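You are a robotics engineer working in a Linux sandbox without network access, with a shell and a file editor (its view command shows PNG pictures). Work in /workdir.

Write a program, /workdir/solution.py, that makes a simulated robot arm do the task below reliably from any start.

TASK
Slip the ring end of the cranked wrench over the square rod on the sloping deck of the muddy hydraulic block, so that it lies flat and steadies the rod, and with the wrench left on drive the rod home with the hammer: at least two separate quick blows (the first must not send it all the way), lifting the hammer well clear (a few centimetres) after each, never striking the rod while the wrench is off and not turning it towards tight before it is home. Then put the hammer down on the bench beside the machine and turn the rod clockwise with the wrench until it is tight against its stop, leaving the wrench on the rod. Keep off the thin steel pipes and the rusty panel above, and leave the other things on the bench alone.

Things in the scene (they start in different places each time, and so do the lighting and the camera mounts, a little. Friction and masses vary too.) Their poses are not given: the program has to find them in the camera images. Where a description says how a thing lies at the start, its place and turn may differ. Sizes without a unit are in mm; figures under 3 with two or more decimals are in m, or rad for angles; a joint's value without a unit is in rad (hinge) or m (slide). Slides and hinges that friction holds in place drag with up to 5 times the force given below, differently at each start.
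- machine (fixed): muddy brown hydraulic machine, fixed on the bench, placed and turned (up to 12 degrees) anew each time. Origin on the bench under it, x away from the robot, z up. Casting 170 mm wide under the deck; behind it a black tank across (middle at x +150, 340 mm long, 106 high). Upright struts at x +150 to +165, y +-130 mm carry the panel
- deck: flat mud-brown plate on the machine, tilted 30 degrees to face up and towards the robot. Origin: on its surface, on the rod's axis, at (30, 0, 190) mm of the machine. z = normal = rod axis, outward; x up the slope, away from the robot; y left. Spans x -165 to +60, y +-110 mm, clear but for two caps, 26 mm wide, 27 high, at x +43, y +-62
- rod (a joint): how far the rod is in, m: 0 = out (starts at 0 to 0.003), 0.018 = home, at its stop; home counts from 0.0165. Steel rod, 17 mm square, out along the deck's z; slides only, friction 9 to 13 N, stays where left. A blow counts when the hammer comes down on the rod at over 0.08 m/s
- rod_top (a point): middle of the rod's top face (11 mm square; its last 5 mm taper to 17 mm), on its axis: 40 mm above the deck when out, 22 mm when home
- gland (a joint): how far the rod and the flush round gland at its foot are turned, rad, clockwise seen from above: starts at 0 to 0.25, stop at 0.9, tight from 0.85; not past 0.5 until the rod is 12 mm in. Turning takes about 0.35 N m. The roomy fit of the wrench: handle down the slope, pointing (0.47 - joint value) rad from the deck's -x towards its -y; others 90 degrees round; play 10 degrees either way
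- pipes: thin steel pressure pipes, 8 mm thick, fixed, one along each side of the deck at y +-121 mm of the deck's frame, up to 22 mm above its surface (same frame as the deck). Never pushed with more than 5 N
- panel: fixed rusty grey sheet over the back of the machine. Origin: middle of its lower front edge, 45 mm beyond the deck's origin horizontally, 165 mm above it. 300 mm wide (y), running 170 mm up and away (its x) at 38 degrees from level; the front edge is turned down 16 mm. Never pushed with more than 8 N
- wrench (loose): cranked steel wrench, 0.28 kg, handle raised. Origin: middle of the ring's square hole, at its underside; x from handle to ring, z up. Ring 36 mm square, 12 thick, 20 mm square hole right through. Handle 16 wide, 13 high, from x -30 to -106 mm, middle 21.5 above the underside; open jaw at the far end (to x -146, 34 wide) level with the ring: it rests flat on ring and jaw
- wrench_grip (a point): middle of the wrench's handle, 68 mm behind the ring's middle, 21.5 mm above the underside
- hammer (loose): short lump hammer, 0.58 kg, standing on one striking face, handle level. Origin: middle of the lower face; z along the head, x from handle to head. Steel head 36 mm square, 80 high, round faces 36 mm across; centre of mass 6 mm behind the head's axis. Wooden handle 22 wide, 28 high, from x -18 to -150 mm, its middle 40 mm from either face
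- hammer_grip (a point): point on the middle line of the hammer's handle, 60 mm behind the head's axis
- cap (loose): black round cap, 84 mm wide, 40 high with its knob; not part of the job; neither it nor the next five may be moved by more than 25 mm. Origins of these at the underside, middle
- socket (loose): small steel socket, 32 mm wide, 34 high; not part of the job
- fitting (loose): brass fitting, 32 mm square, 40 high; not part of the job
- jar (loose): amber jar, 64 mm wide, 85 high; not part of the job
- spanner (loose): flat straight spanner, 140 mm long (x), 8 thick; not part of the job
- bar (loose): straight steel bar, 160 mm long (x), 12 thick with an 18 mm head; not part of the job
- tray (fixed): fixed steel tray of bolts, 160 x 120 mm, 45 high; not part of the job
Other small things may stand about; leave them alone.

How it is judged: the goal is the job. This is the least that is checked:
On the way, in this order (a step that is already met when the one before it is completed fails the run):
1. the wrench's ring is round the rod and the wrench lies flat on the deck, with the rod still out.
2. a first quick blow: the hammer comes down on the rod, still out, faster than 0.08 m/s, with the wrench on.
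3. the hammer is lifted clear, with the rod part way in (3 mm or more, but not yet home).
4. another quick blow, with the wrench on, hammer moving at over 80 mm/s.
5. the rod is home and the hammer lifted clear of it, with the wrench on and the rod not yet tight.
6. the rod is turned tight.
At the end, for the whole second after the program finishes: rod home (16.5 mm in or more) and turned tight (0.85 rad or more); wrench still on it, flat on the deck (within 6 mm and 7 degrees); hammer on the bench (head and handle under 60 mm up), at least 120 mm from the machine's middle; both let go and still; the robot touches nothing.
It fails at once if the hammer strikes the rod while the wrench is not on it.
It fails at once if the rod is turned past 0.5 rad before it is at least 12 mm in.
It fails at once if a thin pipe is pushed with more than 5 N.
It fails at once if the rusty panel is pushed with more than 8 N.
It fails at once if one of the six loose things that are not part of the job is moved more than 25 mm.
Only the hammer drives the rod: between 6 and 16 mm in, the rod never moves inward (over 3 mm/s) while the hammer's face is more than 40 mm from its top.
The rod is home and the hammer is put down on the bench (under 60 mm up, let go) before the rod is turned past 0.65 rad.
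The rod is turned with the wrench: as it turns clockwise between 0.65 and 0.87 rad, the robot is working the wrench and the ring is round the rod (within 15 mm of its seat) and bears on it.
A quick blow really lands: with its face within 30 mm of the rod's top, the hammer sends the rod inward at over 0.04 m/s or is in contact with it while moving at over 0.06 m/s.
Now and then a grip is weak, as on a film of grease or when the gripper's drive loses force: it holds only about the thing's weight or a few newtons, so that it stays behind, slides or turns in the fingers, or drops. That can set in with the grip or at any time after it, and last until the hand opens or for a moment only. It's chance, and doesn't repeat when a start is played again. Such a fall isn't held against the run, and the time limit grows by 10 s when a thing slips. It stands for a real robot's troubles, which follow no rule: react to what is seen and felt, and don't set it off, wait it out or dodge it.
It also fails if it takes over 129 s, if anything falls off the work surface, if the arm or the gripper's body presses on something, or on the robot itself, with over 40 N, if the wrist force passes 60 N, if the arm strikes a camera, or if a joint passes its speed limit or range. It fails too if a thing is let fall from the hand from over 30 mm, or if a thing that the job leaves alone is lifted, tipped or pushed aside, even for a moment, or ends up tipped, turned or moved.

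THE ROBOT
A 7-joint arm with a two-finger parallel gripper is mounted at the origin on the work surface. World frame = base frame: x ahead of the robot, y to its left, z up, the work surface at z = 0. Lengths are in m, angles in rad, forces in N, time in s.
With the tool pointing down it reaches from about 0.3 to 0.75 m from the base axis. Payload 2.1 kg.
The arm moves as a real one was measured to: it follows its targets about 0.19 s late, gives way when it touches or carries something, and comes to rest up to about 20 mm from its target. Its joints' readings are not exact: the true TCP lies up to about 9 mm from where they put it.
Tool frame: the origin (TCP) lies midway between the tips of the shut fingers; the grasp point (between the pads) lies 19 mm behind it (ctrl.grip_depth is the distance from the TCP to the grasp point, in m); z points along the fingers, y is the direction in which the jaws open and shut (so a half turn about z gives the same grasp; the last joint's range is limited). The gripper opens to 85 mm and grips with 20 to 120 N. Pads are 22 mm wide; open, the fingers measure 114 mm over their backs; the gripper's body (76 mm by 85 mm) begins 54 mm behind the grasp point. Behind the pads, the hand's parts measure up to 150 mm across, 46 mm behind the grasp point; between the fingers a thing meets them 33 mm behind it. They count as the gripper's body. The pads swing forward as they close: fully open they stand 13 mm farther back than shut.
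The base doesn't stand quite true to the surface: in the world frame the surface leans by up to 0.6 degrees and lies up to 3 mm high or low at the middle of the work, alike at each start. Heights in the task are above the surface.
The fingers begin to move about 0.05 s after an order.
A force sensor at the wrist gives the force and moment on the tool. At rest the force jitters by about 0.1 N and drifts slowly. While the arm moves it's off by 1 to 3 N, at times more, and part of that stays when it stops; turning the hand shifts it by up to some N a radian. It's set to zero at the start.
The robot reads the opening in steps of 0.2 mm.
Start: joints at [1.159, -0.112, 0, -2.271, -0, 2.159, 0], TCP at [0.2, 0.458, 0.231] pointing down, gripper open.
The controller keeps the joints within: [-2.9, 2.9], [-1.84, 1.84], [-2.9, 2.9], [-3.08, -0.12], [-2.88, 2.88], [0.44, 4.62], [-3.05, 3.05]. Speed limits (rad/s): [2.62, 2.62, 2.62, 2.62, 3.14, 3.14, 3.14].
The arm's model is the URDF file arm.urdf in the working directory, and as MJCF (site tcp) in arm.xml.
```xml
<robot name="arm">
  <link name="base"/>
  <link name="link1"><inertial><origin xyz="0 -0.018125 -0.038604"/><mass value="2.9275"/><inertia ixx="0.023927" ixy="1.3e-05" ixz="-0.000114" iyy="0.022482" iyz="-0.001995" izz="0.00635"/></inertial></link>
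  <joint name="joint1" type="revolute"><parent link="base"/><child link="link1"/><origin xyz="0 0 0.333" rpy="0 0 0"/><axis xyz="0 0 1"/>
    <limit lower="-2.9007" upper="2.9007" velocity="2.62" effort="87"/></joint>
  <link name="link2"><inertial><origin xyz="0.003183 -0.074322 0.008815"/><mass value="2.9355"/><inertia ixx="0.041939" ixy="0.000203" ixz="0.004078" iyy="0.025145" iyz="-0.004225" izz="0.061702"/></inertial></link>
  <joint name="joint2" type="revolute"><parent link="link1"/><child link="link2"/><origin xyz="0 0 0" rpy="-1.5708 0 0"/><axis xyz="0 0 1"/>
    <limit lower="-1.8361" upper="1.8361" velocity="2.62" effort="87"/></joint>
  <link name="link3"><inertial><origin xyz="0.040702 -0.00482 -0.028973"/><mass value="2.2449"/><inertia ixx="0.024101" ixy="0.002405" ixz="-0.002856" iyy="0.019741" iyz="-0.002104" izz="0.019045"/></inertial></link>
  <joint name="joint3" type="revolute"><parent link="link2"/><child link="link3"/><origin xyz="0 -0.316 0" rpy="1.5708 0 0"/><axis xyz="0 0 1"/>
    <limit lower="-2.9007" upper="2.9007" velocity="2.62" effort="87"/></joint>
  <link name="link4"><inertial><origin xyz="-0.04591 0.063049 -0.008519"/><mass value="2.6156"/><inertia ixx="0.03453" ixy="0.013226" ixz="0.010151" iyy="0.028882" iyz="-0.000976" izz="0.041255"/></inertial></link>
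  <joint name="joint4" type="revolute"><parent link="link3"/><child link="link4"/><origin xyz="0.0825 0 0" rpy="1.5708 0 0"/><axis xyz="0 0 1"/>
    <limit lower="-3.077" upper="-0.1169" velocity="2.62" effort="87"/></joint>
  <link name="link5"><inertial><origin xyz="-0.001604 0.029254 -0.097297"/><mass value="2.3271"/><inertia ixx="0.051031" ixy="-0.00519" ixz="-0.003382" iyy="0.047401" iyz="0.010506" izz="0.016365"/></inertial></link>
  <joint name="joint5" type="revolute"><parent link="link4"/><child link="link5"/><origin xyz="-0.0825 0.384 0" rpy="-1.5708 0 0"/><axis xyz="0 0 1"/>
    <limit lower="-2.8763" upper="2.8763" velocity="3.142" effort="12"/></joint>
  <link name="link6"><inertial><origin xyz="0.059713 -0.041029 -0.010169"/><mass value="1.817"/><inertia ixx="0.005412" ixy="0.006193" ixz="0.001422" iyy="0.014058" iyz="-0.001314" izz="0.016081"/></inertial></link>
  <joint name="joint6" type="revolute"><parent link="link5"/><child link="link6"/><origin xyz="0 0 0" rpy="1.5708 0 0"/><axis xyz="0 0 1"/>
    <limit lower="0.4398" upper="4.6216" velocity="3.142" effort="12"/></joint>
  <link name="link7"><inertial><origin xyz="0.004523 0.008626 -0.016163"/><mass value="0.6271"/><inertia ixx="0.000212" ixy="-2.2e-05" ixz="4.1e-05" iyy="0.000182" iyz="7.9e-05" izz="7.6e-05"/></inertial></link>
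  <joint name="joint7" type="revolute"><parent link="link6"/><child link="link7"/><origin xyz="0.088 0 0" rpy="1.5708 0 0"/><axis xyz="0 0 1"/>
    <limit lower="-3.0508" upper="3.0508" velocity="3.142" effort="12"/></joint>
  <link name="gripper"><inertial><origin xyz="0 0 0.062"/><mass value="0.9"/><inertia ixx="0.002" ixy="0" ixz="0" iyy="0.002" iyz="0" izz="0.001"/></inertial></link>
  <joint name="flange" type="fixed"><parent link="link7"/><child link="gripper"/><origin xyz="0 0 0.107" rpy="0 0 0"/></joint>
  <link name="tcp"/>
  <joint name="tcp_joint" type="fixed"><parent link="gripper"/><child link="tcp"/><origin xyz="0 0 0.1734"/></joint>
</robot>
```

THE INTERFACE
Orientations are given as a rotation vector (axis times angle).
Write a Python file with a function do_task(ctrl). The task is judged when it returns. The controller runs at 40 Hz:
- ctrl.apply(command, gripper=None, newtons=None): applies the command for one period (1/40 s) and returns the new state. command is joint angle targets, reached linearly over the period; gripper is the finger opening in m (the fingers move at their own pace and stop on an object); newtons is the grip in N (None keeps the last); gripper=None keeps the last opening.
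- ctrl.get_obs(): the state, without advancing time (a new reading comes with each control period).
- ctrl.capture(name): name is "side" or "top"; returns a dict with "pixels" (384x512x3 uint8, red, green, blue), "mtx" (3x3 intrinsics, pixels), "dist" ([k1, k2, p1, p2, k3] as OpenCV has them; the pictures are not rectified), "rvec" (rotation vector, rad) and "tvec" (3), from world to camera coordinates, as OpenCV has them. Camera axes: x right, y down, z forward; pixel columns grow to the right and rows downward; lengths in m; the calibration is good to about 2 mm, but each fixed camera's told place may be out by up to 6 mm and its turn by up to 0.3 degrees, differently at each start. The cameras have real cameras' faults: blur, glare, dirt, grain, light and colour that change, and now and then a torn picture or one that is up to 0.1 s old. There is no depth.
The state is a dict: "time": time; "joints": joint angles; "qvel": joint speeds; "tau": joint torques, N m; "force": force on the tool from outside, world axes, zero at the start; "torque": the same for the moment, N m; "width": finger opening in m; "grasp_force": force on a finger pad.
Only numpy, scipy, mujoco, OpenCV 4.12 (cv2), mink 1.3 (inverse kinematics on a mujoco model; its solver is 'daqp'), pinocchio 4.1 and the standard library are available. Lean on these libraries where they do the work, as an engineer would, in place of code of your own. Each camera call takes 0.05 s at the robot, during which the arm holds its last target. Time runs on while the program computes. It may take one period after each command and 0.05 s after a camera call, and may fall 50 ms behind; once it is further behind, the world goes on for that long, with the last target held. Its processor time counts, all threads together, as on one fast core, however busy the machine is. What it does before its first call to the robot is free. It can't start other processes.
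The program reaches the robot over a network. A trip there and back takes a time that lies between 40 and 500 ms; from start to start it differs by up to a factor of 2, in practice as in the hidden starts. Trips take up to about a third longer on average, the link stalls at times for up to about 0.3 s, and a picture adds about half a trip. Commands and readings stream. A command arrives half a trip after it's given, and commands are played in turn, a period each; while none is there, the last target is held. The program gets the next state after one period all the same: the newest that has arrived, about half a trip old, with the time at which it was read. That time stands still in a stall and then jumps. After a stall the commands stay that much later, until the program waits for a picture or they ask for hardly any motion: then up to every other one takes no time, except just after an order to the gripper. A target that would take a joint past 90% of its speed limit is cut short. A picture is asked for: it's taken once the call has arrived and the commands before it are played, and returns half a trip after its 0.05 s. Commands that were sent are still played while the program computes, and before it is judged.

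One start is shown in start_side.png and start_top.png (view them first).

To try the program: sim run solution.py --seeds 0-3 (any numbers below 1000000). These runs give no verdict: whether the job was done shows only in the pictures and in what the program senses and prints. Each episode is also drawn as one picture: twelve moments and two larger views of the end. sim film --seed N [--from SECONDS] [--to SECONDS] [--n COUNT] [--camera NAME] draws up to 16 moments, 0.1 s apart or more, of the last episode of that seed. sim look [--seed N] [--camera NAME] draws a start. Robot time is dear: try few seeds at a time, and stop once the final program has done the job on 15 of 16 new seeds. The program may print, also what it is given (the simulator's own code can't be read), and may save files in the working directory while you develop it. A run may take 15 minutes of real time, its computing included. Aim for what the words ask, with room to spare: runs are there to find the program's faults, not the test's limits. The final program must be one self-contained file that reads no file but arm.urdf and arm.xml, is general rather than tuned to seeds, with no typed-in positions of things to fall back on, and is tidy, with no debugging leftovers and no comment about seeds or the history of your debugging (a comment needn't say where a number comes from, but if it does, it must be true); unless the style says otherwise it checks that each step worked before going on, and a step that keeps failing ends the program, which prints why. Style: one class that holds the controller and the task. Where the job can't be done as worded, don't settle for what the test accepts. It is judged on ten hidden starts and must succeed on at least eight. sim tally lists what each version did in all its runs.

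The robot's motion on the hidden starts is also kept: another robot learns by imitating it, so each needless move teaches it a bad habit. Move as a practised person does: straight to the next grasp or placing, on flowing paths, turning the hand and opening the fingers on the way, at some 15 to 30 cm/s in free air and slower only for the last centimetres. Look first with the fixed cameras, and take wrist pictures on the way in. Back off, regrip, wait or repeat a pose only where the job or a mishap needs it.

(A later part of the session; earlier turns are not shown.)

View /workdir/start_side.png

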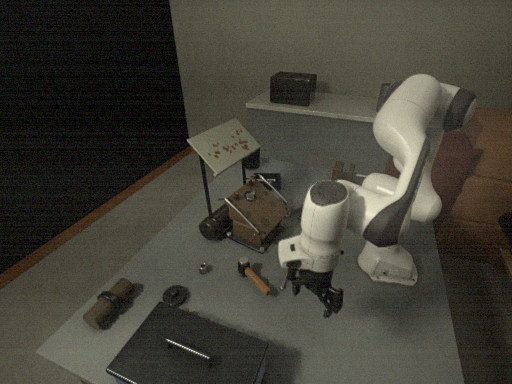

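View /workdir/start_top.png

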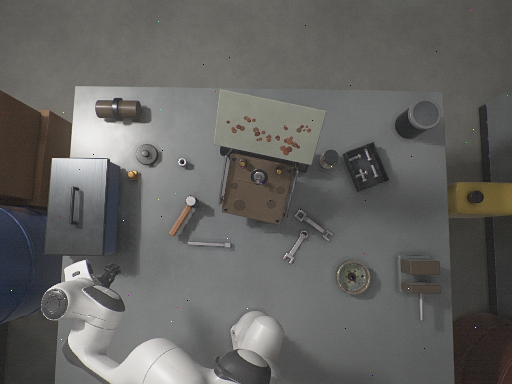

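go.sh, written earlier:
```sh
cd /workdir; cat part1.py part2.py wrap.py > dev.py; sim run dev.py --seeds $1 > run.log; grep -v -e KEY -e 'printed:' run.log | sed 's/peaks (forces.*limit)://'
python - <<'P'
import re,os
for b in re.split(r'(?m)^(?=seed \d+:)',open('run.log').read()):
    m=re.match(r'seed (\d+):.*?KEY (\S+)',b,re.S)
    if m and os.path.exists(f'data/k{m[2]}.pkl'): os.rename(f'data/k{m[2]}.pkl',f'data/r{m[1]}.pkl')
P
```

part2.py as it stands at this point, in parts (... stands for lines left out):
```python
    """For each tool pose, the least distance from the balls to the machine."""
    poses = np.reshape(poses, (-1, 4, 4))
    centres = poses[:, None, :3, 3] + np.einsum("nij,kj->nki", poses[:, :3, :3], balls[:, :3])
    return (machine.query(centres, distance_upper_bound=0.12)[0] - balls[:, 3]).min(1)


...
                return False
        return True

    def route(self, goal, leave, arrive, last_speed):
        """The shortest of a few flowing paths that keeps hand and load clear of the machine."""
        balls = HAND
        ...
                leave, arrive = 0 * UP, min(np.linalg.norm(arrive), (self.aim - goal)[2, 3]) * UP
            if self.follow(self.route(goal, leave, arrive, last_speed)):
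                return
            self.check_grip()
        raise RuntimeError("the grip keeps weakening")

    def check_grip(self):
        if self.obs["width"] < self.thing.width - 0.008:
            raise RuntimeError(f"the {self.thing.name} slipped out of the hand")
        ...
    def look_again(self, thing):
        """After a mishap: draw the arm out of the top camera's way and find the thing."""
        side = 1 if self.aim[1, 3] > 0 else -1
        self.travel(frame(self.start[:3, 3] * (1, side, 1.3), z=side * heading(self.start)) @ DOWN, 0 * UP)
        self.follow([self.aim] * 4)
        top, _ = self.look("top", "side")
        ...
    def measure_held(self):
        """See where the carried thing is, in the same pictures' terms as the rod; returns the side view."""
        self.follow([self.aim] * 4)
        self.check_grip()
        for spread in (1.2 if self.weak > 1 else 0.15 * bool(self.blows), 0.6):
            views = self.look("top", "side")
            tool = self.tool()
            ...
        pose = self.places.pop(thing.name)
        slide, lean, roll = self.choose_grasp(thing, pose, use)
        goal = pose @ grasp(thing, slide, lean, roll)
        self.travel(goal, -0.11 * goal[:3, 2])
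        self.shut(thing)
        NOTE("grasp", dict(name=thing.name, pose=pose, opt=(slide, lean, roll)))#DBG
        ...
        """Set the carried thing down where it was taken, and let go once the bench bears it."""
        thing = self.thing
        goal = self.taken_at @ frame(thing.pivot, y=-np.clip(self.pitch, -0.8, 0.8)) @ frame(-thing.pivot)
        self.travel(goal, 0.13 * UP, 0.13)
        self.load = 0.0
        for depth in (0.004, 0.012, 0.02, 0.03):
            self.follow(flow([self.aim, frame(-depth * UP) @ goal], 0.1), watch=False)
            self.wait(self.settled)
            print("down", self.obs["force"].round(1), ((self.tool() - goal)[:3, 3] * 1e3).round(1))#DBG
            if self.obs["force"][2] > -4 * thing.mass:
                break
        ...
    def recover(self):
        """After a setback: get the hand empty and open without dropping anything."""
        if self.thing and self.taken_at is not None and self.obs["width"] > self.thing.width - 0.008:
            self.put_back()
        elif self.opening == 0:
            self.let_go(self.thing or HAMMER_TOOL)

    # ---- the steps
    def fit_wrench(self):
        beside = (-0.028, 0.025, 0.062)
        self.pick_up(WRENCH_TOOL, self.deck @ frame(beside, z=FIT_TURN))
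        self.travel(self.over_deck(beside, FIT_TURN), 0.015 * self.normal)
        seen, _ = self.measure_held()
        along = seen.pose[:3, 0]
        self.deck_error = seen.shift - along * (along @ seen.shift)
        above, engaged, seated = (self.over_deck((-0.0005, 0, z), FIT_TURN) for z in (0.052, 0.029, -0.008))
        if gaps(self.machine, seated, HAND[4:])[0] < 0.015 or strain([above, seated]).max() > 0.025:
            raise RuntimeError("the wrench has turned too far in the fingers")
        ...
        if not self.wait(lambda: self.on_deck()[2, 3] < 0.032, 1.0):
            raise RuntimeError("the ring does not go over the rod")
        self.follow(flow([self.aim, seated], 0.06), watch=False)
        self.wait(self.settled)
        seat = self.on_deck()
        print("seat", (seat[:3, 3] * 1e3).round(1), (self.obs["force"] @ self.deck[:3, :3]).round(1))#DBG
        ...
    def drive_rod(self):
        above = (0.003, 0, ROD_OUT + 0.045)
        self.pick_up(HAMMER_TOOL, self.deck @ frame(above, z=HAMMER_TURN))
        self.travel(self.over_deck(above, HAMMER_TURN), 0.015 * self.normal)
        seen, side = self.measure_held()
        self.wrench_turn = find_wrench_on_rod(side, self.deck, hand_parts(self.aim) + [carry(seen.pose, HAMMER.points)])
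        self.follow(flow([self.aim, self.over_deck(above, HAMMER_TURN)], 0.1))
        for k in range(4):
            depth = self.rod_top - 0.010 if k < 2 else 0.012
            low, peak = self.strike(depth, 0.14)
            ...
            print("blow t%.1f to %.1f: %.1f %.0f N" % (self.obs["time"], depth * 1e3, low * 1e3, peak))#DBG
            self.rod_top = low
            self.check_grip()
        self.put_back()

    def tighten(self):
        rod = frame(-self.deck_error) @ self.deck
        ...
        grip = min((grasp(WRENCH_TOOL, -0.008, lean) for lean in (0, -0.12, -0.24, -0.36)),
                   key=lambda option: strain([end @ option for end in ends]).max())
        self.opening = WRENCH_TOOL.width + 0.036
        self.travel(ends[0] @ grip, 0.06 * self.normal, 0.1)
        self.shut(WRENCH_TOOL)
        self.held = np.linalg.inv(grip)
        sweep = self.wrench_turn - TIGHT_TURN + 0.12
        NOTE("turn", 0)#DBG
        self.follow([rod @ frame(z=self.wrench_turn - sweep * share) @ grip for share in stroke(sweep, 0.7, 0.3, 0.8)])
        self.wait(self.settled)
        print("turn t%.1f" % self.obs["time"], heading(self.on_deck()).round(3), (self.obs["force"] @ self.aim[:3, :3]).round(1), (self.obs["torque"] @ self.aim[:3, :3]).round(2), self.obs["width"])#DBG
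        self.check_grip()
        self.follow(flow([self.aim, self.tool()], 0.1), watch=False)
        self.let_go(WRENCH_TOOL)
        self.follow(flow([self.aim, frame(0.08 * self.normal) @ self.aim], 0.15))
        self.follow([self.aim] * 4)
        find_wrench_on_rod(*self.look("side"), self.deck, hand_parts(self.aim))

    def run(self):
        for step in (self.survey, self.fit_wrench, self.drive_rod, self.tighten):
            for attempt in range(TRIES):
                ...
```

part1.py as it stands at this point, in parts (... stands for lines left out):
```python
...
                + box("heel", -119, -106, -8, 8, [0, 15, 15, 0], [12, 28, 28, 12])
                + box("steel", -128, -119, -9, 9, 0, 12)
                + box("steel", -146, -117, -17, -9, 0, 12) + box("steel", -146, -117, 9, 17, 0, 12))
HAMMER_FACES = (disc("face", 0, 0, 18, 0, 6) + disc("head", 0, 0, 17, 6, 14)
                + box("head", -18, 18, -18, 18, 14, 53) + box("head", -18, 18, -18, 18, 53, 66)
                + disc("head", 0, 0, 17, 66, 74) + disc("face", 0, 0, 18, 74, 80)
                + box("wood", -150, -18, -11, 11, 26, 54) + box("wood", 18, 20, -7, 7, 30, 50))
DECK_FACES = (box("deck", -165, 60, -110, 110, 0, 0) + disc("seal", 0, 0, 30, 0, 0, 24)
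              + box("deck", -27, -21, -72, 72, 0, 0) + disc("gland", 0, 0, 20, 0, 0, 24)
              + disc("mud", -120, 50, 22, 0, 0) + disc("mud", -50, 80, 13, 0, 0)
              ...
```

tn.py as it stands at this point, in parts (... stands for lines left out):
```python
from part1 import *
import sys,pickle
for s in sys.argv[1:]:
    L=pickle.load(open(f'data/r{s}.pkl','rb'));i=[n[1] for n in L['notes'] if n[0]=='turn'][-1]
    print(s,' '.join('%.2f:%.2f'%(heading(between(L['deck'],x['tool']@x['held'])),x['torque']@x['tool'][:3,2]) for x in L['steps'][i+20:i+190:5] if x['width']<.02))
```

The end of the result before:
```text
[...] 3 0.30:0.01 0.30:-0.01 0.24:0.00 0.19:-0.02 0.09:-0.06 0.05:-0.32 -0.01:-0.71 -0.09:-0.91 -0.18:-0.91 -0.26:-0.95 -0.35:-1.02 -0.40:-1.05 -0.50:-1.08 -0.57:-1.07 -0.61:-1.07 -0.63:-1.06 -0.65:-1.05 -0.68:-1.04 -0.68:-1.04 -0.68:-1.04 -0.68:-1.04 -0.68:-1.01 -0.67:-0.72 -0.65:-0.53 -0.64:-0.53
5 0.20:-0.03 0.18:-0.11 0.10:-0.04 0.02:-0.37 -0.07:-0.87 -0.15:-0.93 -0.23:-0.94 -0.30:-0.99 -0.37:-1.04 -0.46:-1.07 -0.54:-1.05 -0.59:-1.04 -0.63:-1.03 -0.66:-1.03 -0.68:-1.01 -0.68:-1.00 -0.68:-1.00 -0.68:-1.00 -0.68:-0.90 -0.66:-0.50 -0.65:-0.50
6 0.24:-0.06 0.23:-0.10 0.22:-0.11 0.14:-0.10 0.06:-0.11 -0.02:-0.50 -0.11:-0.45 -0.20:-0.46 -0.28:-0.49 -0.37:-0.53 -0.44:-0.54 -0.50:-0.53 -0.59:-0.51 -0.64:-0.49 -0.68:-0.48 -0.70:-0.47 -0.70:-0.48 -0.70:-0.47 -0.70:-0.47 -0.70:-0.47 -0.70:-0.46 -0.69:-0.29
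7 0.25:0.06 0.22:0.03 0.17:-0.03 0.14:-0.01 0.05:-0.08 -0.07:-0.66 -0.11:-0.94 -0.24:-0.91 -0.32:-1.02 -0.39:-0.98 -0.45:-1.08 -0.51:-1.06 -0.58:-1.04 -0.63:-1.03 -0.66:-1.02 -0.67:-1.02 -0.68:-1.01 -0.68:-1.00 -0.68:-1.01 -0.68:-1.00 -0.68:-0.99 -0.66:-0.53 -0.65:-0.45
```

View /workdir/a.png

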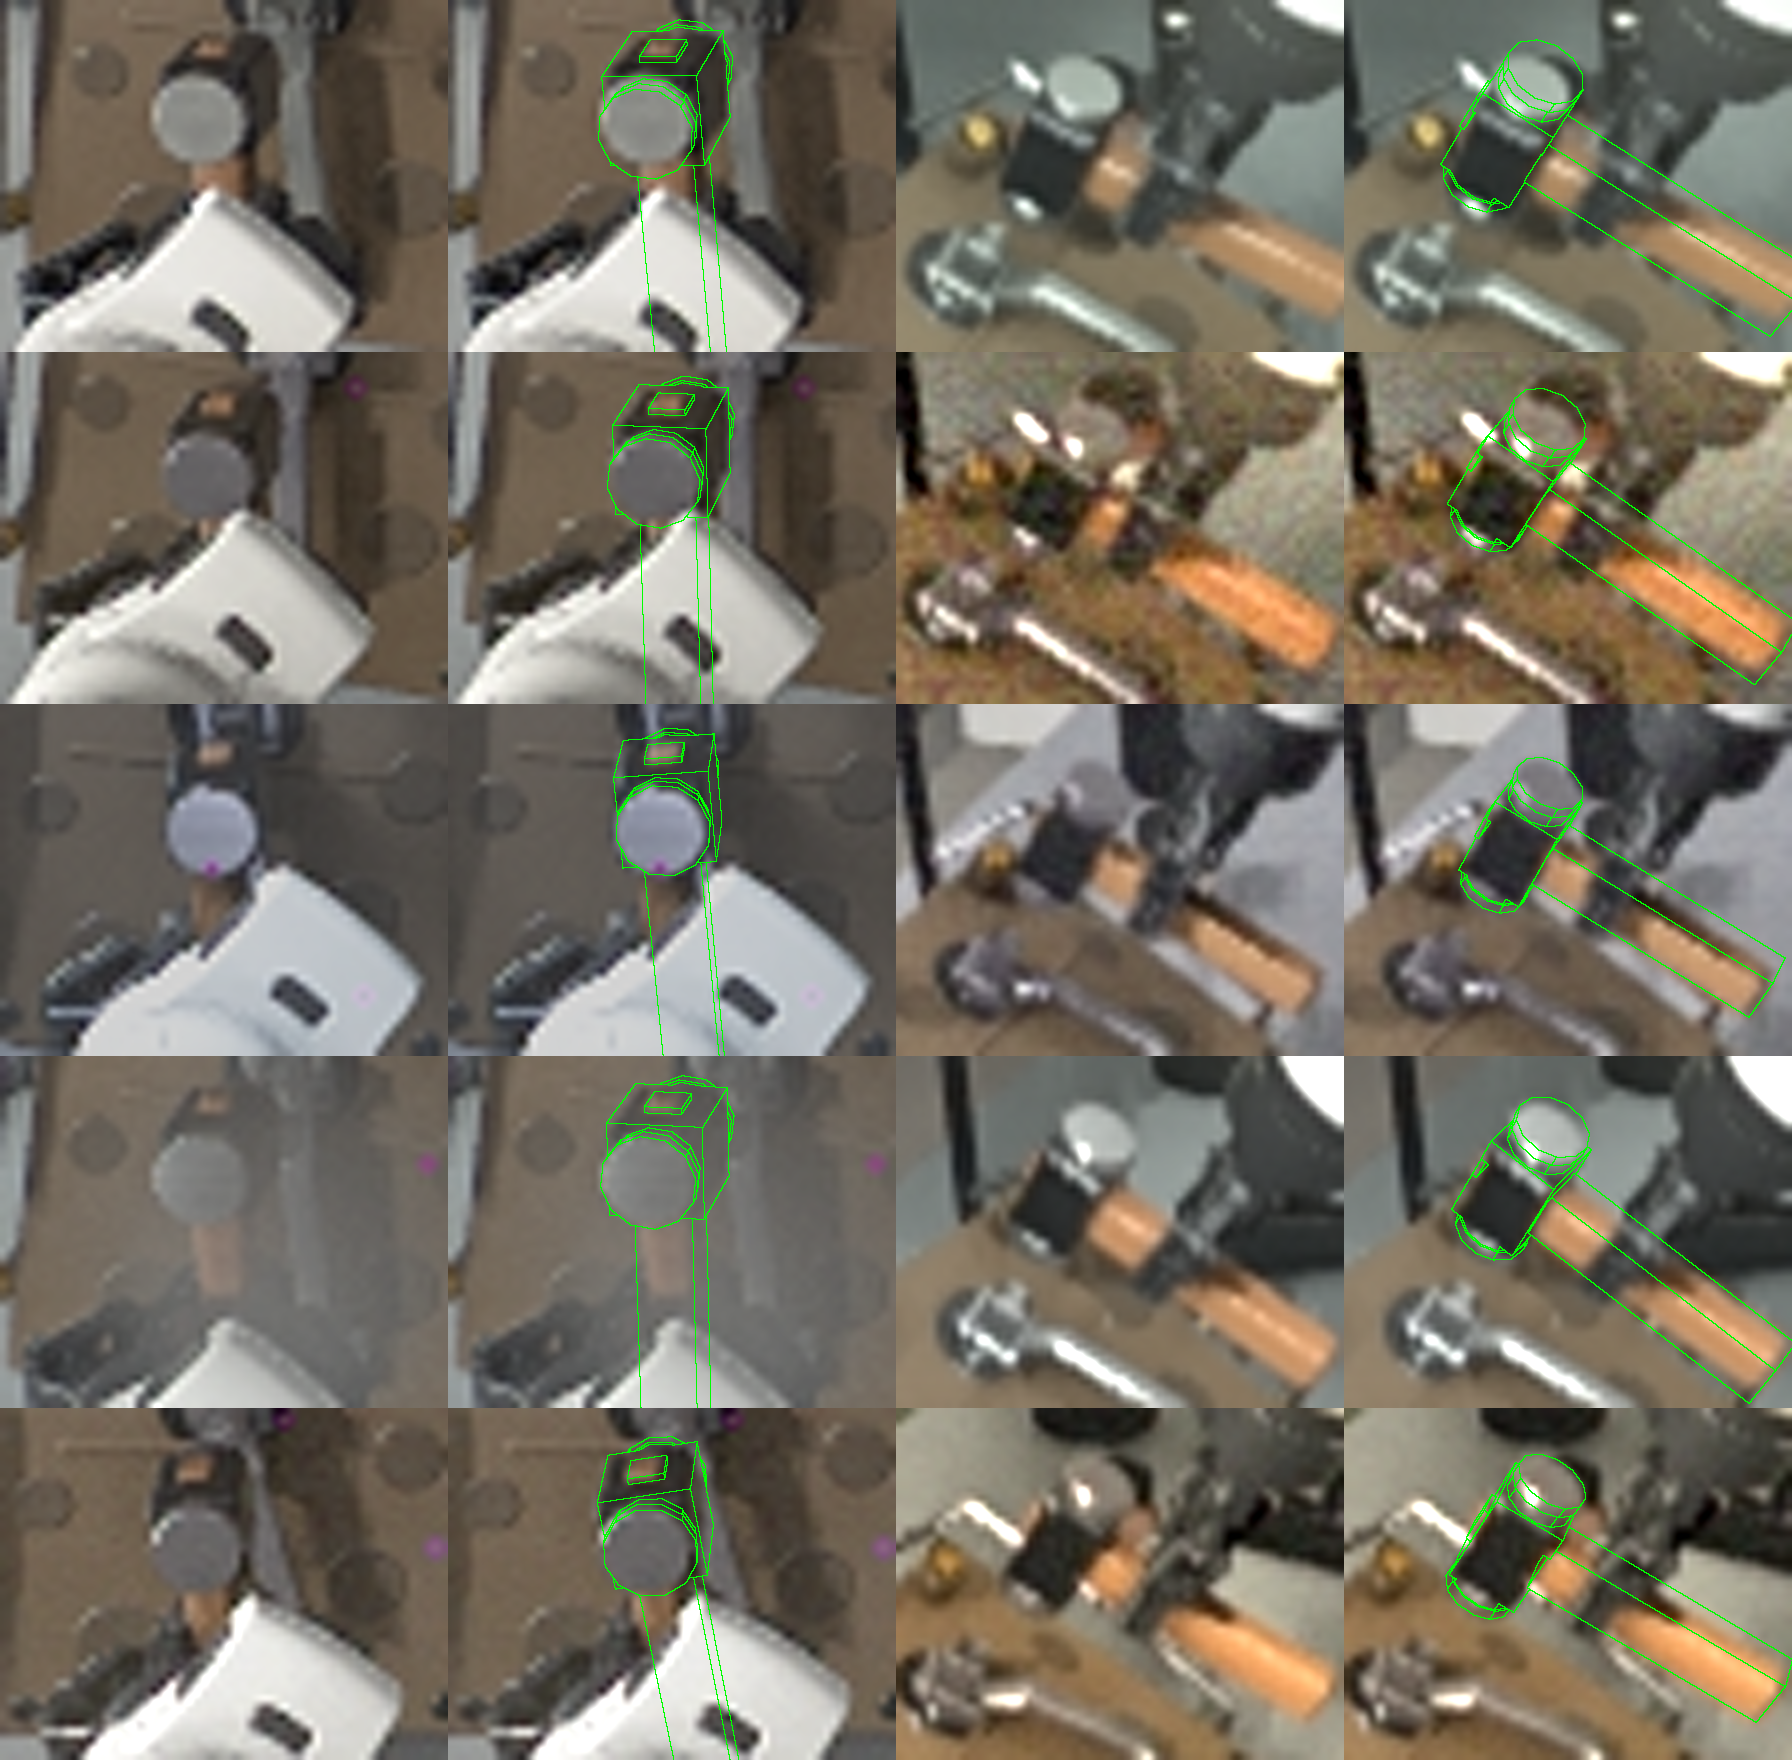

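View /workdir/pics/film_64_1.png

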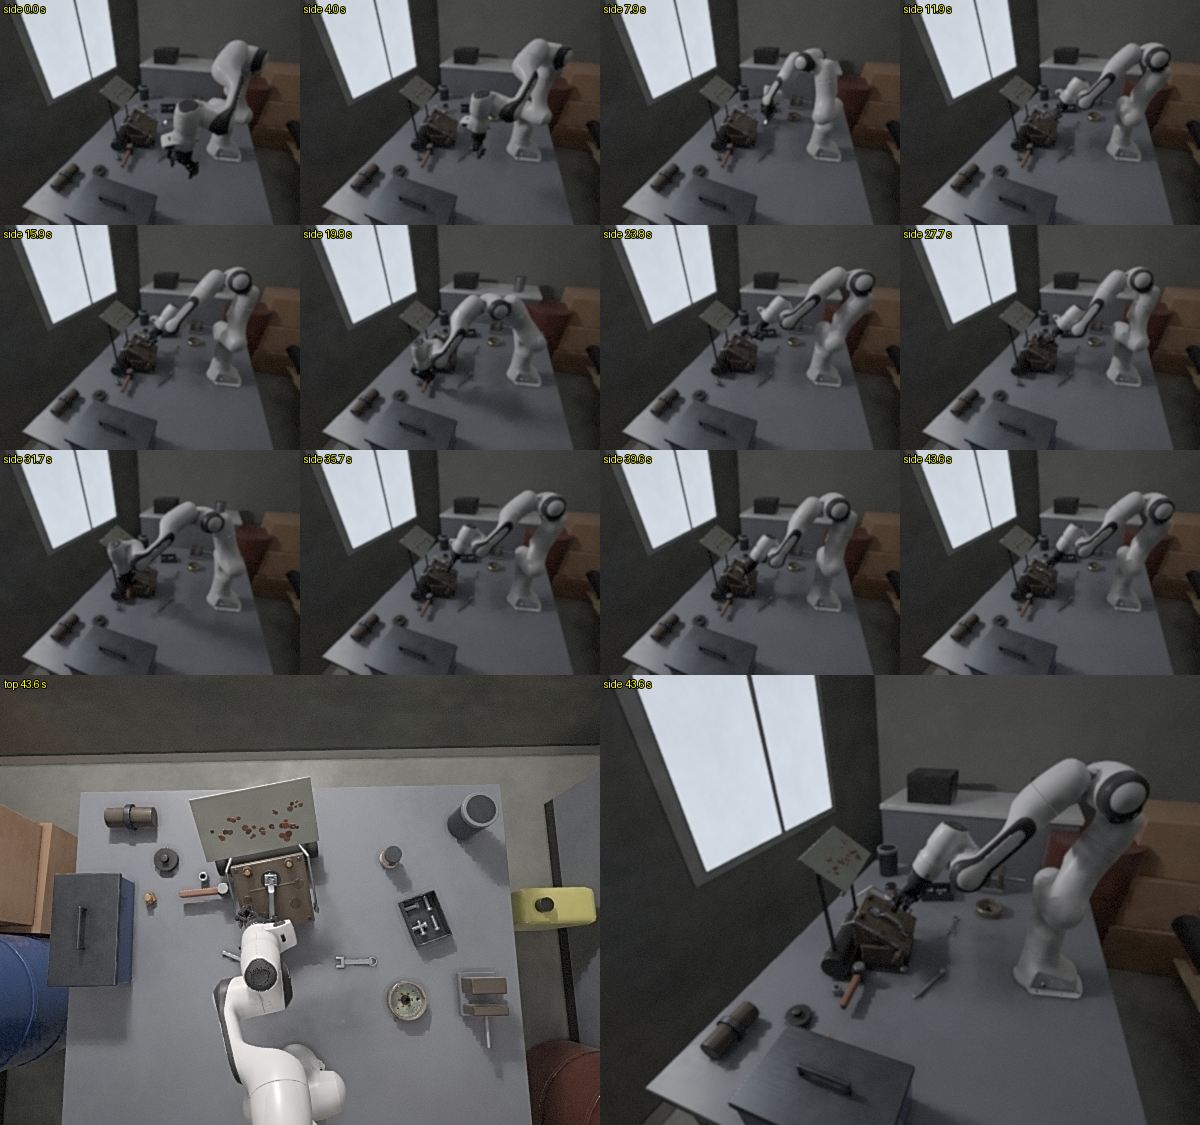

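```bash
cd /workdir; cat > ed.py <<'E'
def sub(f,a,b,new):
    s=open(f).read();i=s.index(a);j=s.index(b,i);open(f,'w').write(s[:i]+new+s[j:])
def rep(f,a,b):
    s=open(f).read();assert a in s,a;open(f,'w').write(s.replace(a,b))
E
python - <<'E'
from ed import *
f='part2.py'
sub(f,'    def route(','    def check_grip','''    def route(self, goal, last_speed):
        """The shortest of a few flowing paths that keeps hand and load clear of the machine."""
        balls = HAND
        if self.thing:
            balls = np.vstack([HAND, np.pad(carry(self.held, self.thing.bulk), ((0, 0), (0, 1)))])
        cruise = 0.16 if self.thing else 0.13   # passes over everything that stands on the bench

        def way_out(pose, extra, aside):
            """Poses that lead from this one up off the deck or the bench into free air."""
            x, y, z = between(self.deck, pose)[:3, 3]
            if -0.2 < x < 0.08 and abs(y) < 0.12 and z > -0.02:
                return [frame((0.075 - z) * self.normal) @ pose] if z < 0.055 else []
            if pose[2, 3] > cruise - 0.01:
                return []
            away = (pose[:3, 3] - carry(self.deck, (np.clip(x, -0.1, 0), 0, 0))) * (1, 1, 0)
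            low = frame(0.075 * -pose[:3, 2]) @ pose
            high = frame((cruise + extra - low[2, 3]) * UP + aside * away / np.linalg.norm(away)) @ low
            return [low, high] if aside and pose[2, 3] < 0.06 else [high]

        def cost(path):
            length = np.linalg.norm(np.diff(path[:, :3, 3], axis=0), axis=1).sum()
            gap = gaps(self.machine, path[::3], balls)
            return length + np.sum(40 * np.maximum(0.04 - gap, 0) ** 2 + 30 * np.maximum(0.02 - gap, 0)
                                   + 100 * strain(path[::3]) ** 2)

        if np.linalg.norm((goal - self.aim)[:2, 3]) < 0.04:
            return flow([self.aim, goal], last_speed)
        best = (np.inf, None)
        for aside, extra in ((0, 0), (0, 0.06), (0, 0.12), (0.05, 0), (0.05, 0.06), (0.05, 0.12)):
            knots = [self.aim, *way_out(self.aim, extra, aside), *way_out(goal, extra, aside)[::-1], goal]
            speeds = np.full(len(knots) - 1, 0.22)
            if way_out(goal, 0, 0):
                speeds[-1] = last_speed
            plain = flow(knots, speeds)
            # An arch over the longest level stretch of the way.
            run = np.r_[0, np.cumsum(np.linalg.norm(np.diff(plain[:, :2, 3], axis=0), axis=1))]
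            arch = np.sin(np.pi * run / run[-1])
            for height in (0.01, 0.04, 0.08):
                path = plain.copy()
                path[:, 2, 3] += height * arch
                if np.linalg.norm(np.diff(path[:, :3, 3], axis=0), axis=1).sum() < best[0]:
                    best = min(best, (cost(path), path), key=lambda option: option[0])
        g=gaps(self.machine,best[1],balls);NOTE("route",dict(n=len(g),gap=g,strain=strain(best[1]).max()))#DBG
        return best[1]

    def travel(self, goal, last_speed=0.15):
        """Go to the goal; a grip that weakens on the way is checked before going on."""
        for _ in range(TRIES):
            if self.follow(self.route(goal, last_speed)):
                return
            self.check_grip()
        raise RuntimeError("the grip keeps weakening")

''')
rep(f," @ DOWN, 0 * UP)"," @ DOWN)");rep(f,"self.travel(goal, -0.11 * goal[:3, 2])","self.travel(goal)");rep(f,"goal, 0.13 * UP, 0.13","goal")
rep(f,", 0.015 * self.normal)",")");rep(f,"grip, 0.06 * self.normal, 0.1","grip, 0.12")
rep(f,"distance_upper_bound=0.12","distance_upper_bound=0.105")
rep(f,"(0.052, 0.029, -0.008)","(0.052, 0.029, -0.005)")
sub(f,'        for k in range(4):','        self.put_back()\n\n    def tighten','''        for k in range(5):
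            depth = self.rod_top - 0.010 if k < 2 else 0.012
            low, peak = self.strike(depth, 0.14)
            self.blows += 1
            print("blow t%.1f to %.1f: %.1f %.0f N" % (self.obs["time"], depth * 1e3, low * 1e3, peak))#DBG
            self.rod_top = low
            self.check_grip()
            if k>1 and peak>24: break
''')
sub(f,'        sweep = self.wrench_turn','        self.wait(self.settled)\n        print("turn','''        NOTE("turn", 0)#DBG
        turn, rate, zero, torques = self.wrench_turn, 0.0, self.obs["torque"] @ self.aim[:3, 2], []
        while turn > -0.95:
            rate += np.clip((0.7 if turn > -0.5 else 0.15) - rate, -0.04, 0.06)
            turn -= rate * DT
            self.step(rod @ frame(z=turn) @ grip)
            torque, reached = zero - self.obs["torque"] @ self.tool()[:3, 2], heading(self.on_deck())
            if -0.55 < reached < -0.2:
                torques.append(torque)
            elif reached < -0.55 and torque > np.median(torques or [1.5]) + 0.5:
                break
''')
rep(f,"        self.check_grip()\n        self.follow(flow([self.aim, self.tool()]","        self.check_grip()\n        self.look('top','side');NOTE('tight',self.tool())#DBG\n        self.follow(flow([self.aim, self.tool()]")
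sub('part1.py','HAMMER_FACES =','DECK_FACES =','''HAMMER_FACES = (disc("face", 0, 0, 18, 0, 12) + disc("face", 0, 0, 18, 68, 80)
                + box("head", -18, 18, -18, 18, 12, 53) + box("head", -18, 18, -18, 18, 53, 68)
                + box("wood", -150, -18, -11, 11, 26, 54) + box("wood", 18, 20, -7, 7, 30, 50))
''')
E
cat > diag.py <<'E'
from part1 import *
import sys,pickle
for s in sys.argv[1:]:
    L=pickle.load(open(f'data/r{s}.pkl','rb'));S=L['steps'];out=[];bl=[]
    for k,i,n in L['notes']:
        if k=='route':
            seg=S[i+22:i+n['n']+12]
            if not seg: continue
            A=np.array([x['aim'][:3,3] for x in S[max(0,i-10):i+n['n']+12]]);A=np.vstack([A[:-1]+(A[1:]-A[:-1])*u for u in (0,.25,.5,.75)])
            dev=cKDTree(A).query([x['tool'][:3,3] for x in seg])[0].max()
            g=n['gap'];P=np.array([between(L['deck'],x['aim'])[:3,3] for x in S[i:i+n['n']]]);m=~((abs(P[:,1])<.1)&(P[:,0]>-.12)&(P[:,2]<.06))
            out.append('[F%.0f d%.0f g%.0f s%.0f]'%(max(np.linalg.norm(x['force']) for x in seg),dev*1e3,min(99,g[:len(m)][m].min(initial=1)*1e3),n['strain']*1e3))
        if k=='blow':
            t,z,F=n['felt'].T;_,u=np.unique(t,return_index=True);t,z,F=t[u],z[u],F[u];j=z.argmin();v=-np.diff(z)/np.diff(t)
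            bl.append('/'.join('%.0f:%.2f:%.0f'%(z[a]*1e3,v[a-1],F[a]-np.median(F)) for a in range(max(1,j-7),j+1)))
    print(s,' '.join(out),'qv',np.abs([x['qvel'] for x in S]).max(0).round(1))
    import os
    if os.environ.get('B'): print('   '+'\n   '.join(bl))
E
bash go.sh 1,2,7,10,16,29,35,38; python tn.py 1 2 7 10 16;  B=1 python diag.py 1 2 7 10 16 29 35 38
```

```text
seed 1: ran (44.66 s, 1.02 s of it while the program computed)
   {'wrist_N': 22.44, 'joint_speed': 0.67}
    deck [0.58 0.07] offset [-4.   6.3 -0. ]
    grasp [0. 0. 0.] inf 0.0
    wrench t11.0 [ 8.5 -4.7 -0.1] p 0.00 q 0.79 s 401 [-0.1 -0.2  0.8] 0
    seat [ 2.1 -2.5  1.4] [-5.  -0.1 12. ]
    grasp [0.   0.12 0.  ] 0.029 0.0
    hammer t23.0 [ 8.5 -3.6 -3.8] p 0.00 q 0.63 s 338 [-1.4 -0.7 -2.5] 0
    onrod 0.77 0.25
    blow t24.9 to 30.0: 32.6 10 N
    blow t26.2 to 22.6: 25.8 11 N
    blow t27.8 to 12.0: 20.9 29 N
    down [-1.8  1.   2.4] [ 1.4  1.  -0.6]
    turn t39.6 -0.894 [ 0.7  2.7 -0.9] [-1.26  0.18 -1.27] 0.01332
    onrod 0.76 -0.20
    done
seed 2: ran (45.98 s, 1.0 s of it while the program computed)
   {'wrist_N': 17.09, 'joint_speed': 0.65}
    deck [0.59 0.08] offset [ 7.6  2.8 -0. ]
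    grasp [0. 0. 0.] 0.041 0.0
    wrench t10.0 [ 3.6 -2.9  0.9] p 0.00 q 0.80 s 331 [-0.  -0.1  0.5] 0
    seat [ 0.9  1.  -1. ] [-3.6 -2.   8.7]
    grasp [-0.054  0.12   0.   ] 0.028 0.002
    hammer t21.7 [-2.4 -6.1 -3.8] p 0.00 q 0.70 s 500 [-0.9 -0.6 -0.8] 0
    onrod 0.74 0.30
    blow t23.5 to 30.0: 35.9 10 N
    blow t24.8 to 25.9: 32.1 10 N
    blow t26.2 to 12.0: 24.0 12 N
    blow t27.6 to 12.0: 20.9 19 N
    blow t28.9 to 12.0: 20.6 19 N
    down [-0.1  1.4  2. ] [ 0.9  0.7 -1.7]
    turn t41.6 -0.889 [ 0.8  1.6 -1. ] [-0.97 -0.13 -1.34] 0.01332
    onrod 0.80 -0.20
    done
seed 7: ran (44.63 s, 1.17 s of it while the program computed)
   {'wrist_N': 29.71, 'joint_speed': 0.76}
    deck [0.58 0.15] offset [-0.8 -1.5 -0. ]
    grasp [0. 0. 0.] inf 0.0
    wrench t13.3 [-6.8 -5.5 -0.5] p 0.00 q 0.83 s 453 [-0.8  0.2 -0.3] 0
    seat [ 0.4 -0.2 -0.4] [-4.7 -2.9  9.9]
    grasp [0. 0. 0.] 0.054 0.0
    hammer t23.8 [-5.1 -6.3 -5.5] p 0.00 q 0.70 s 547 [ 0.1  0.1 -1.3] 0
    onrod 0.75 0.25
    blow t25.8 to 30.0: 36.1 12 N
    blow t27.3 to 26.1: 29.2 10 N
    blow t28.9 to 12.0: 24.7 49 N
    down [-2.1 -1.6  4. ] [2.6 2.1 1.1]
    turn t39.5 -0.891 [ 1.5  1.8 -0.8] [-0.93 -0.03 -1.27] 0.01332
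    onrod 0.78 -0.20
    done
seed 10: ran (44.38 s, 1.11 s of it while the program computed)
   {'wrist_N': 28.53, 'joint_speed': 0.64}
    deck [0.52 0.05] offset [3.2 2.2 0. ]
    grasp [ 0.   -0.12  0.  ] inf 0.0
    wrench t11.9 [-5.1 -5.7 -0.8] p 0.00 q 0.82 s 360 [ 0.3 -0.2  1.7] 0
    seat [4.  0.8 1.5] [-5.6 -1.5 13.5]
    grasp [0. 0. 0.] 0.025 0.0
    hammer t23.1 [-13.3   0.   -0.9] p 0.00 q 0.71 s 405 [-1.   0.   0.6] 0
    onrod 0.77 0.20
    blow t25.1 to 30.0: 33.2 10 N
    blow t26.6 to 23.2: 26.5 10 N
    blow t28.2 to 12.0: 20.7 43 N
    down [-1.2 -1.1  3.1] [2.1 1.2 0.1]
    turn t39.1 -0.89 [-0.3  0.9 -2.1] [-1.04 -0.62 -1.24] 0.01332
    onrod 0.77 -0.20
    done
seed 16: ran (42.47 s, 1.07 s of it while the program computed)
   {'wrist_N': 26.33, 'joint_speed': 0.85}
    deck [ 0.64 -0.09] offset [ 1.8 -3.3  0. ]
    grasp [0.   0.36 0.  ] 0.026 0.0
    wrench t11.6 [-1.9 -5.6 -3.7] p 0.00 q 0.78 s 292 [-0.  -0.6  0. ] 0
    seat [ 3.8 -0.9  1.4] [-2.2  0.6  3. ]
    grasp [0. 0. 0.] inf 0.0
    hammer t22.2 [ 0.9 -4.6 -3.7] p 0.00 q 0.78 s 331 [-0.3  0.1 -1.7] 0
    onrod 0.72 0.25
    blow t24.1 to 30.0: 32.7 12 N
    blow t25.4 to 22.7: 25.3 10 N
    blow t26.9 to 12.0: 20.8 41 N
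    down [-1.5  0.7  2.4] [2.6 0.9 0. ]
    turn t37.9 -0.9 [-1.8  1.8 -1.7] [-1.17 -0.26 -1.06] 0.013764
    onrod 0.71 -0.20
    done
seed 29: ran (45.65 s, 1.02 s of it while the program computed)
   {'wrist_N': 25.56, 'joint_speed': 0.63}
    deck [ 0.66 -0.01] offset [-2.7  0.2  0. ]
    grasp [ 0.   -0.12  0.  ] 0.027 0.0
    wrench t11.9 [-1.3 -9.2  0.9] p 0.00 q 0.82 s 380 [-0.2 -0.2 -1.1] 0
    seat [ 1.2 -0.6 -0.7] [-4.6 -1.   5.2]
    grasp [0. 0. 0.] 0.033 0.0
    hammer t23.9 [  2.3 -12.7  -7.1] p 0.00 q 0.68 s 400 [ 0.1 -0.3 -3.7] 0
    onrod 0.78 0.25
    blow t25.8 to 30.0: 33.7 11 N
    blow t27.2 to 23.7: 26.3 10 N
    blow t28.6 to 12.0: 21.8 35 N
    down [-3.1 -0.7  4.5] [ 2.5  0.8 -0.1]
    turn t40.9 -0.892 [ 1.3  2.6 -1.5] [-1.04 -0.06 -1.36] 0.01332
    onrod 0.75 -0.20
    done
seed 35: ran (40.14 s, 1.02 s of it while the program computed)
   {'wrist_N': 18.21, 'joint_speed': 0.68}
    deck [ 0.67 -0.03] offset [-5.4  4.  -0. ]
    grasp [0. 0. 0.] inf 0.0
    wrench t10.2 [ 5.1 -3.8 -0.6] p 0.00 q 0.92 s 383 [-0.9  0.6  0. ] 0
    seat [ 3.  -0.   3.4] [-4.8  2.4 11.5]
    grasp [ 0.   -0.12  0.  ] 0.01 0.0
    hammer t20.6 [ 5.5 -1.4 -0.6] p 0.00 q 0.82 s 396 [ 0.   0.2 -1.3] 0
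    onrod 0.74 0.15
    blow t22.5 to 30.0: 32.9 10 N
    blow t23.8 to 22.9: 26.4 11 N
    blow t25.2 to 12.0: 19.4 25 N
    down [-1.3  0.7  1.6] [ 1.7 -0.9 -1.4]
    turn t35.4 -0.898 [ 0.1  3.  -1.1] [-1.33  0.   -1.3 ] 0.013764
    onrod 0.78 -0.20
    done
seed 38: ran (41.98 s, 0.92 s of it while the program computed)
   {'wrist_N': 26.04, 'joint_speed': 0.68}
    deck [ 0.51 -0.08] offset [-0.6  1.4  0. ]
    grasp [ 0.   -0.24  0.  ] inf 0.0
    wrench t8.2 [-1.2 -6.8  1.6] p 0.00 q 0.42 s 302 [-1.   0.5 -0.3] 0
    seat [ 3.5  0.7 -0.6] [-1.2  0.8  1.2]
    grasp [0. 0. 0.] 0.057 0.0
    hammer t20.5 [  4.3 -12.3  -3.9] p 0.00 q 0.69 s 317 [-0.6  0.4  1.6] 0
    onrod 0.70 0.20
    blow t22.3 to 30.0: 35.3 11 N
    blow t23.6 to 25.3: 28.9 10 N
    blow t25.1 to 12.0: 23.4 33 N
    down [-0.5  0.7  1.5] [ 0.7 -1.2 -2.4]
    turn t37.6 -0.902 [-0.   3.5 -3.9] [-1.53 -0.21 -1.19] 0.01332
    onrod 0.76 -0.20
    done
8 run
1 0.25:-0.02 0.20:-0.11 0.16:0.01 0.10:-0.01 0.01:-0.33 -0.08:-0.54 -0.15:-0.53 -0.22:-0.57 -0.31:-0.60 -0.34:-0.63 -0.50:-0.65 -0.57:-0.64 -0.61:-0.63 -0.63:-0.63 -0.65:-0.62 -0.67:-0.62 -0.68:-0.62 -0.71:-0.62 -0.73:-0.62 -0.75:-0.61 -0.76:-0.75 -0.77:-0.82 -0.79:-0.88 -0.80:-1.01 -0.82:-1.02 -0.83:-1.07 -0.83:-1.26 -0.87:-1.18 -0.88:-1.28 -0.89:-1.42 -0.89:-1.24 -0.89:-1.24 -0.89:-1.24 -0.89:-1.24
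2 0.30:0.03 0.27:0.03 0.22:-0.02 0.13:-0.01 0.04:-0.50 -0.02:-0.85 -0.11:-0.90 -0.18:-0.93 -0.27:-0.97 -0.37:-1.03 -0.45:-1.06 -0.53:-1.04 -0.58:-1.04 -0.61:-1.03 -0.63:-1.04 -0.64:-1.03 -0.66:-1.02 -0.68:-1.02 -0.70:-1.03 -0.71:-1.02 -0.74:-1.02 -0.76:-1.01 -0.77:-1.01 -0.79:-1.02 -0.81:-1.02 -0.83:-1.16 -0.85:-1.21 -0.86:-1.29 -0.88:-1.46 -0.89:-1.36 -0.89:-1.34 -0.89:-1.34 -0.89:-1.33 -0.88:-0.71
7 0.25:0.02 0.21:0.02 0.16:-0.03 0.05:-0.05 0.01:-0.13 -0.02:-0.37 -0.12:-0.94 -0.21:-0.95 -0.26:-0.96 -0.38:-1.05 -0.45:-1.07 -0.50:-1.05 -0.58:-1.03 -0.61:-1.03 -0.62:-1.03 -0.64:-1.02 -0.66:-1.02 -0.68:-1.02 -0.69:-1.02 -0.70:-1.02 -0.74:-1.01 -0.75:-1.01 -0.76:-1.02 -0.78:-1.02 -0.81:-1.00 -0.82:-1.01 -0.85:-1.11 -0.86:-1.28 -0.88:-1.23 -0.89:-1.29 -0.89:-1.27 -0.89:-1.27 -0.89:-1.27 -0.89:-1.26
10 0.20:0.01 0.19:-0.11 0.14:-0.10 0.06:-0.08 -0.03:-0.56 -0.10:-0.95 -0.15:-0.96 -0.23:-0.98 -0.34:-1.03 -0.41:-1.07 -0.49:-1.09 -0.56:-1.08 -0.59:-1.07 -0.61:-1.08 -0.63:-1.07 -0.64:-1.06 -0.66:-1.06 -0.68:-1.05 -0.71:-1.05 -0.71:-1.05 -0.73:-1.05 -0.76:-1.05 -0.78:-1.05 -0.80:-1.05 -0.82:-1.04 -0.83:-1.04 -0.85:-1.14 -0.87:-1.15 -0.88:-1.34 -0.89:-1.25 -0.89:-1.25 -0.89:-1.25 -0.89:-1.25 -0.89:-1.21
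16 0.23:-0.11 0.17:-0.39 0.10:-0.38 0.03:-0.46 -0.04:-0.45 -0.14:-0.43 -0.23:-0.47 -0.25:-0.47 -0.39:-0.53 -0.47:-0.49 -0.53:-0.56 -0.59:-0.54 -0.62:-0.52 -0.64:-0.51 -0.66:-0.51 -0.68:-0.51 -0.69:-0.50 -0.71:-0.50 -0.74:-0.50 -0.76:-0.51 -0.77:-0.63 -0.78:-0.67 -0.80:-0.78 -0.81:-0.85 -0.83:-0.93 -0.85:-0.99 -0.87:-1.16 -0.88:-1.16 -0.90:-1.16 -0.90:-1.02 -0.90:-1.06 -0.90:-1.07 -0.90:-1.06 -0.90:-1.06
1 [F4 d3 g59 s0] [F6 d6 g37 s0] [F3 d4 g23 s0] [F10 d7 g8 s0] [F9 d3 g5 s0] [F5 d7 g20 s0] qv [1.5 1.  1.3 1.2 1.4 1.  2.1]
   64:0.15:1/60:0.15:-0/57:0.15:0/42:0.14:-1/38:0.13:7/35:0.11:10/33:0.06:8/33:0.02:6
   48:0.14:-1/44:0.14:-0/34:0.14:-1/31:0.13:11/29:0.09:10/27:0.07:9/26:0.04:7/26:0.01:6
   46:0.15:-0/42:0.15:0/38:0.15:1/35:0.15:-0/31:0.15:-1/27:0.14:-0/24:0.14:11/21:0.05:29
2 [F4 d3 g26 s0] [F6 d8 g34 s0] [F4 d3 g21 s0] [F9 d5 g2 s2] [F9 d5 g4 s0] [F5 d4 g23 s0] qv [1.7 1.  1.6 0.9 1.9 1.  2. ]
   54:0.13:-0/50:0.13:-1/47:0.13:-1/43:0.13:-0/40:0.13:0/37:0.11:10/36:0.04:6/36:0.00:5
   57:0.15:-1/51:0.15:-0/47:0.14:-0/43:0.14:-0/34:0.13:10/33:0.06:9/33:0.04:7/32:0.02:6
   31:0.09:11/29:0.04:10/28:0.04:11/27:0.05:13/26:0.05:11/25:0.04:9/24:0.02:8/24:0.00:8
   41:0.13:-1/40:0.13:-1/38:0.14:-1/35:0.13:-1/31:0.13:-1/25:0.13:0/22:0.11:11/21:0.05:19
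   54:0.11:1/50:0.14:-0/47:0.14:-2/43:0.15:-1/36:0.15:0/32:0.15:0/31:0.14:-0/21:0.11:19
7 [F4 d2 g79 s0] [F7 d4 g36 s0] [F6 d4 g26 s0] [F13 d7 g15 s0] [F8 d3 g11 s0] [F5 d9 g26 s0] qv [2.  1.2 1.6 1.1 2.1 0.9 2.1]
   36:-0.01:0/37:-0.02:-1/37:-0.02:-0/37:-0.01:1/37:0.00:1/37:0.02:0/36:0.02:6/36:0.00:6
   46:0.15:1/42:0.15:1/40:0.15:0/36:0.15:7/33:0.12:10/31:0.09:8/29:0.05:8/29:0.01:6
   46:0.15:-1/42:0.15:0/39:0.15:0/35:0.15:0/31:0.15:-0/28:0.14:12/25:0.10:42/25:0.02:49
10 [F5 d5 g32 s0] [F7 d6 g36 s0] [F4 d4 g13 s0] [F11 d7 g12 s0] [F9 d3 g4 s0] [F5 d6 g14 s4] qv [1.  1.1 0.8 1.  0.5 0.9 2. ]
   57:0.15:0/54:0.15:0/50:0.14:-0/39:0.14:7/36:0.12:10/34:0.08:8/33:0.04:6/33:0.00:4
   43:0.15:0/40:0.15:-0/36:0.15:-0/32:0.14:10/30:0.12:10/28:0.08:8/27:0.04:7/26:0.00:4
   60:0.11:0/57:0.12:-1/53:0.13:-1/50:0.13:-3/33:0.13:-0/29:0.13:-0/26:0.13:8/21:0.09:43
16 [F3 d3 g19 s0] [F5 d5 g18 s0] [F5 d18 g28 s0] [F11 d6 g39 s0] [F9 d3 g33 s0] [F5 d6 g65 s0] qv [1.  0.9 0.7 1.  2.7 1.2 2.4]
   52:0.14:-0/48:0.14:0/45:0.14:0/41:0.14:-0/38:0.14:12/34:0.09:8/33:0.04:7/33:0.00:4
   54:0.15:-1/50:0.15:-1/47:0.15:-1/44:0.15:-1/32:0.15:8/29:0.12:10/27:0.09:10/25:0.03:2
   54:0.14:-0/51:0.14:-1/48:0.14:-1/44:0.14:-2/40:0.14:-1/37:0.14:-1/32:0.14:-1/21:0.11:41
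29 [F22 d11 g-1 s0] [F29 d9 g-2 s0] [F4 d4 g23 s0] [F10 d4 g23 s0] [F9 d4 g21 s0] [F4 d4 g23 s0] qv [0.8 0.7 0.2 0.5 0.3 0.8 2. ]
   51:0.15:0/47:0.14:-0/44:0.14:-1/40:0.14:11/38:0.10:10/35:0.08:8/34:0.04:7/34:0.01:6
   46:0.15:-1/43:0.14:-1/40:0.14:-1/36:0.14:-2/33:0.14:9/30:0.11:10/26:0.06:7/26:0.01:5
   56:0.13:0/53:0.14:-1/44:0.15:-1/40:0.15:-0/37:0.15:-1/27:0.15:-1/24:0.13:14/22:0.07:35
35 [F4 d2 g99 s0] [F7 d5 g36 s0] [F5 d6 g-3 s0] [F11 d7 g-3 s0] [F17 d4 g-3 s0] [F4 d6 g-2 s0] qv [0.6 0.9 0.4 0.8 1.6 1.4 2.2]
   50:0.14:1/46:0.14:-0/43:0.14:-0/39:0.14:8/36:0.12:10/34:0.08:7/34:0.06:7/33:0.03:6
   42:0.13:-1/39:0.13:0/36:0.13:-0/33:0.12:6/30:0.10:11/28:0.08:9/27:0.05:8/26:0.02:7
   38:0.15:0/35:0.15:0/31:0.15:0/28:0.14:-1/25:0.14:10/22:0.11:11/20:0.08:16/19:0.02:25
38 [F4 d3 g99 s0] [F7 d6 g26 s0] [F5 d3 g32 s0] [F8 d5 g28 s0] [F8 d3 g34 s0] [F5 d4 g42 s0] qv [0.9 1.  0.7 0.7 0.5 1.  2.1]
   58:0.15:0/50:0.14:0/46:0.14:-1/43:0.14:9/39:0.11:11/37:0.08:9/36:0.05:7/35:0.02:7
   47:0.15:-0/43:0.15:-1/40:0.15:-1/36:0.15:-1/33:0.13:10/30:0.09:7/29:0.05:8/29:0.01:6
   46:0.15:-1/42:0.15:-2/39:0.15:-0/35:0.15:-0/31:0.15:0/28:0.14:12/25:0.11:33/23:0.06:28
```

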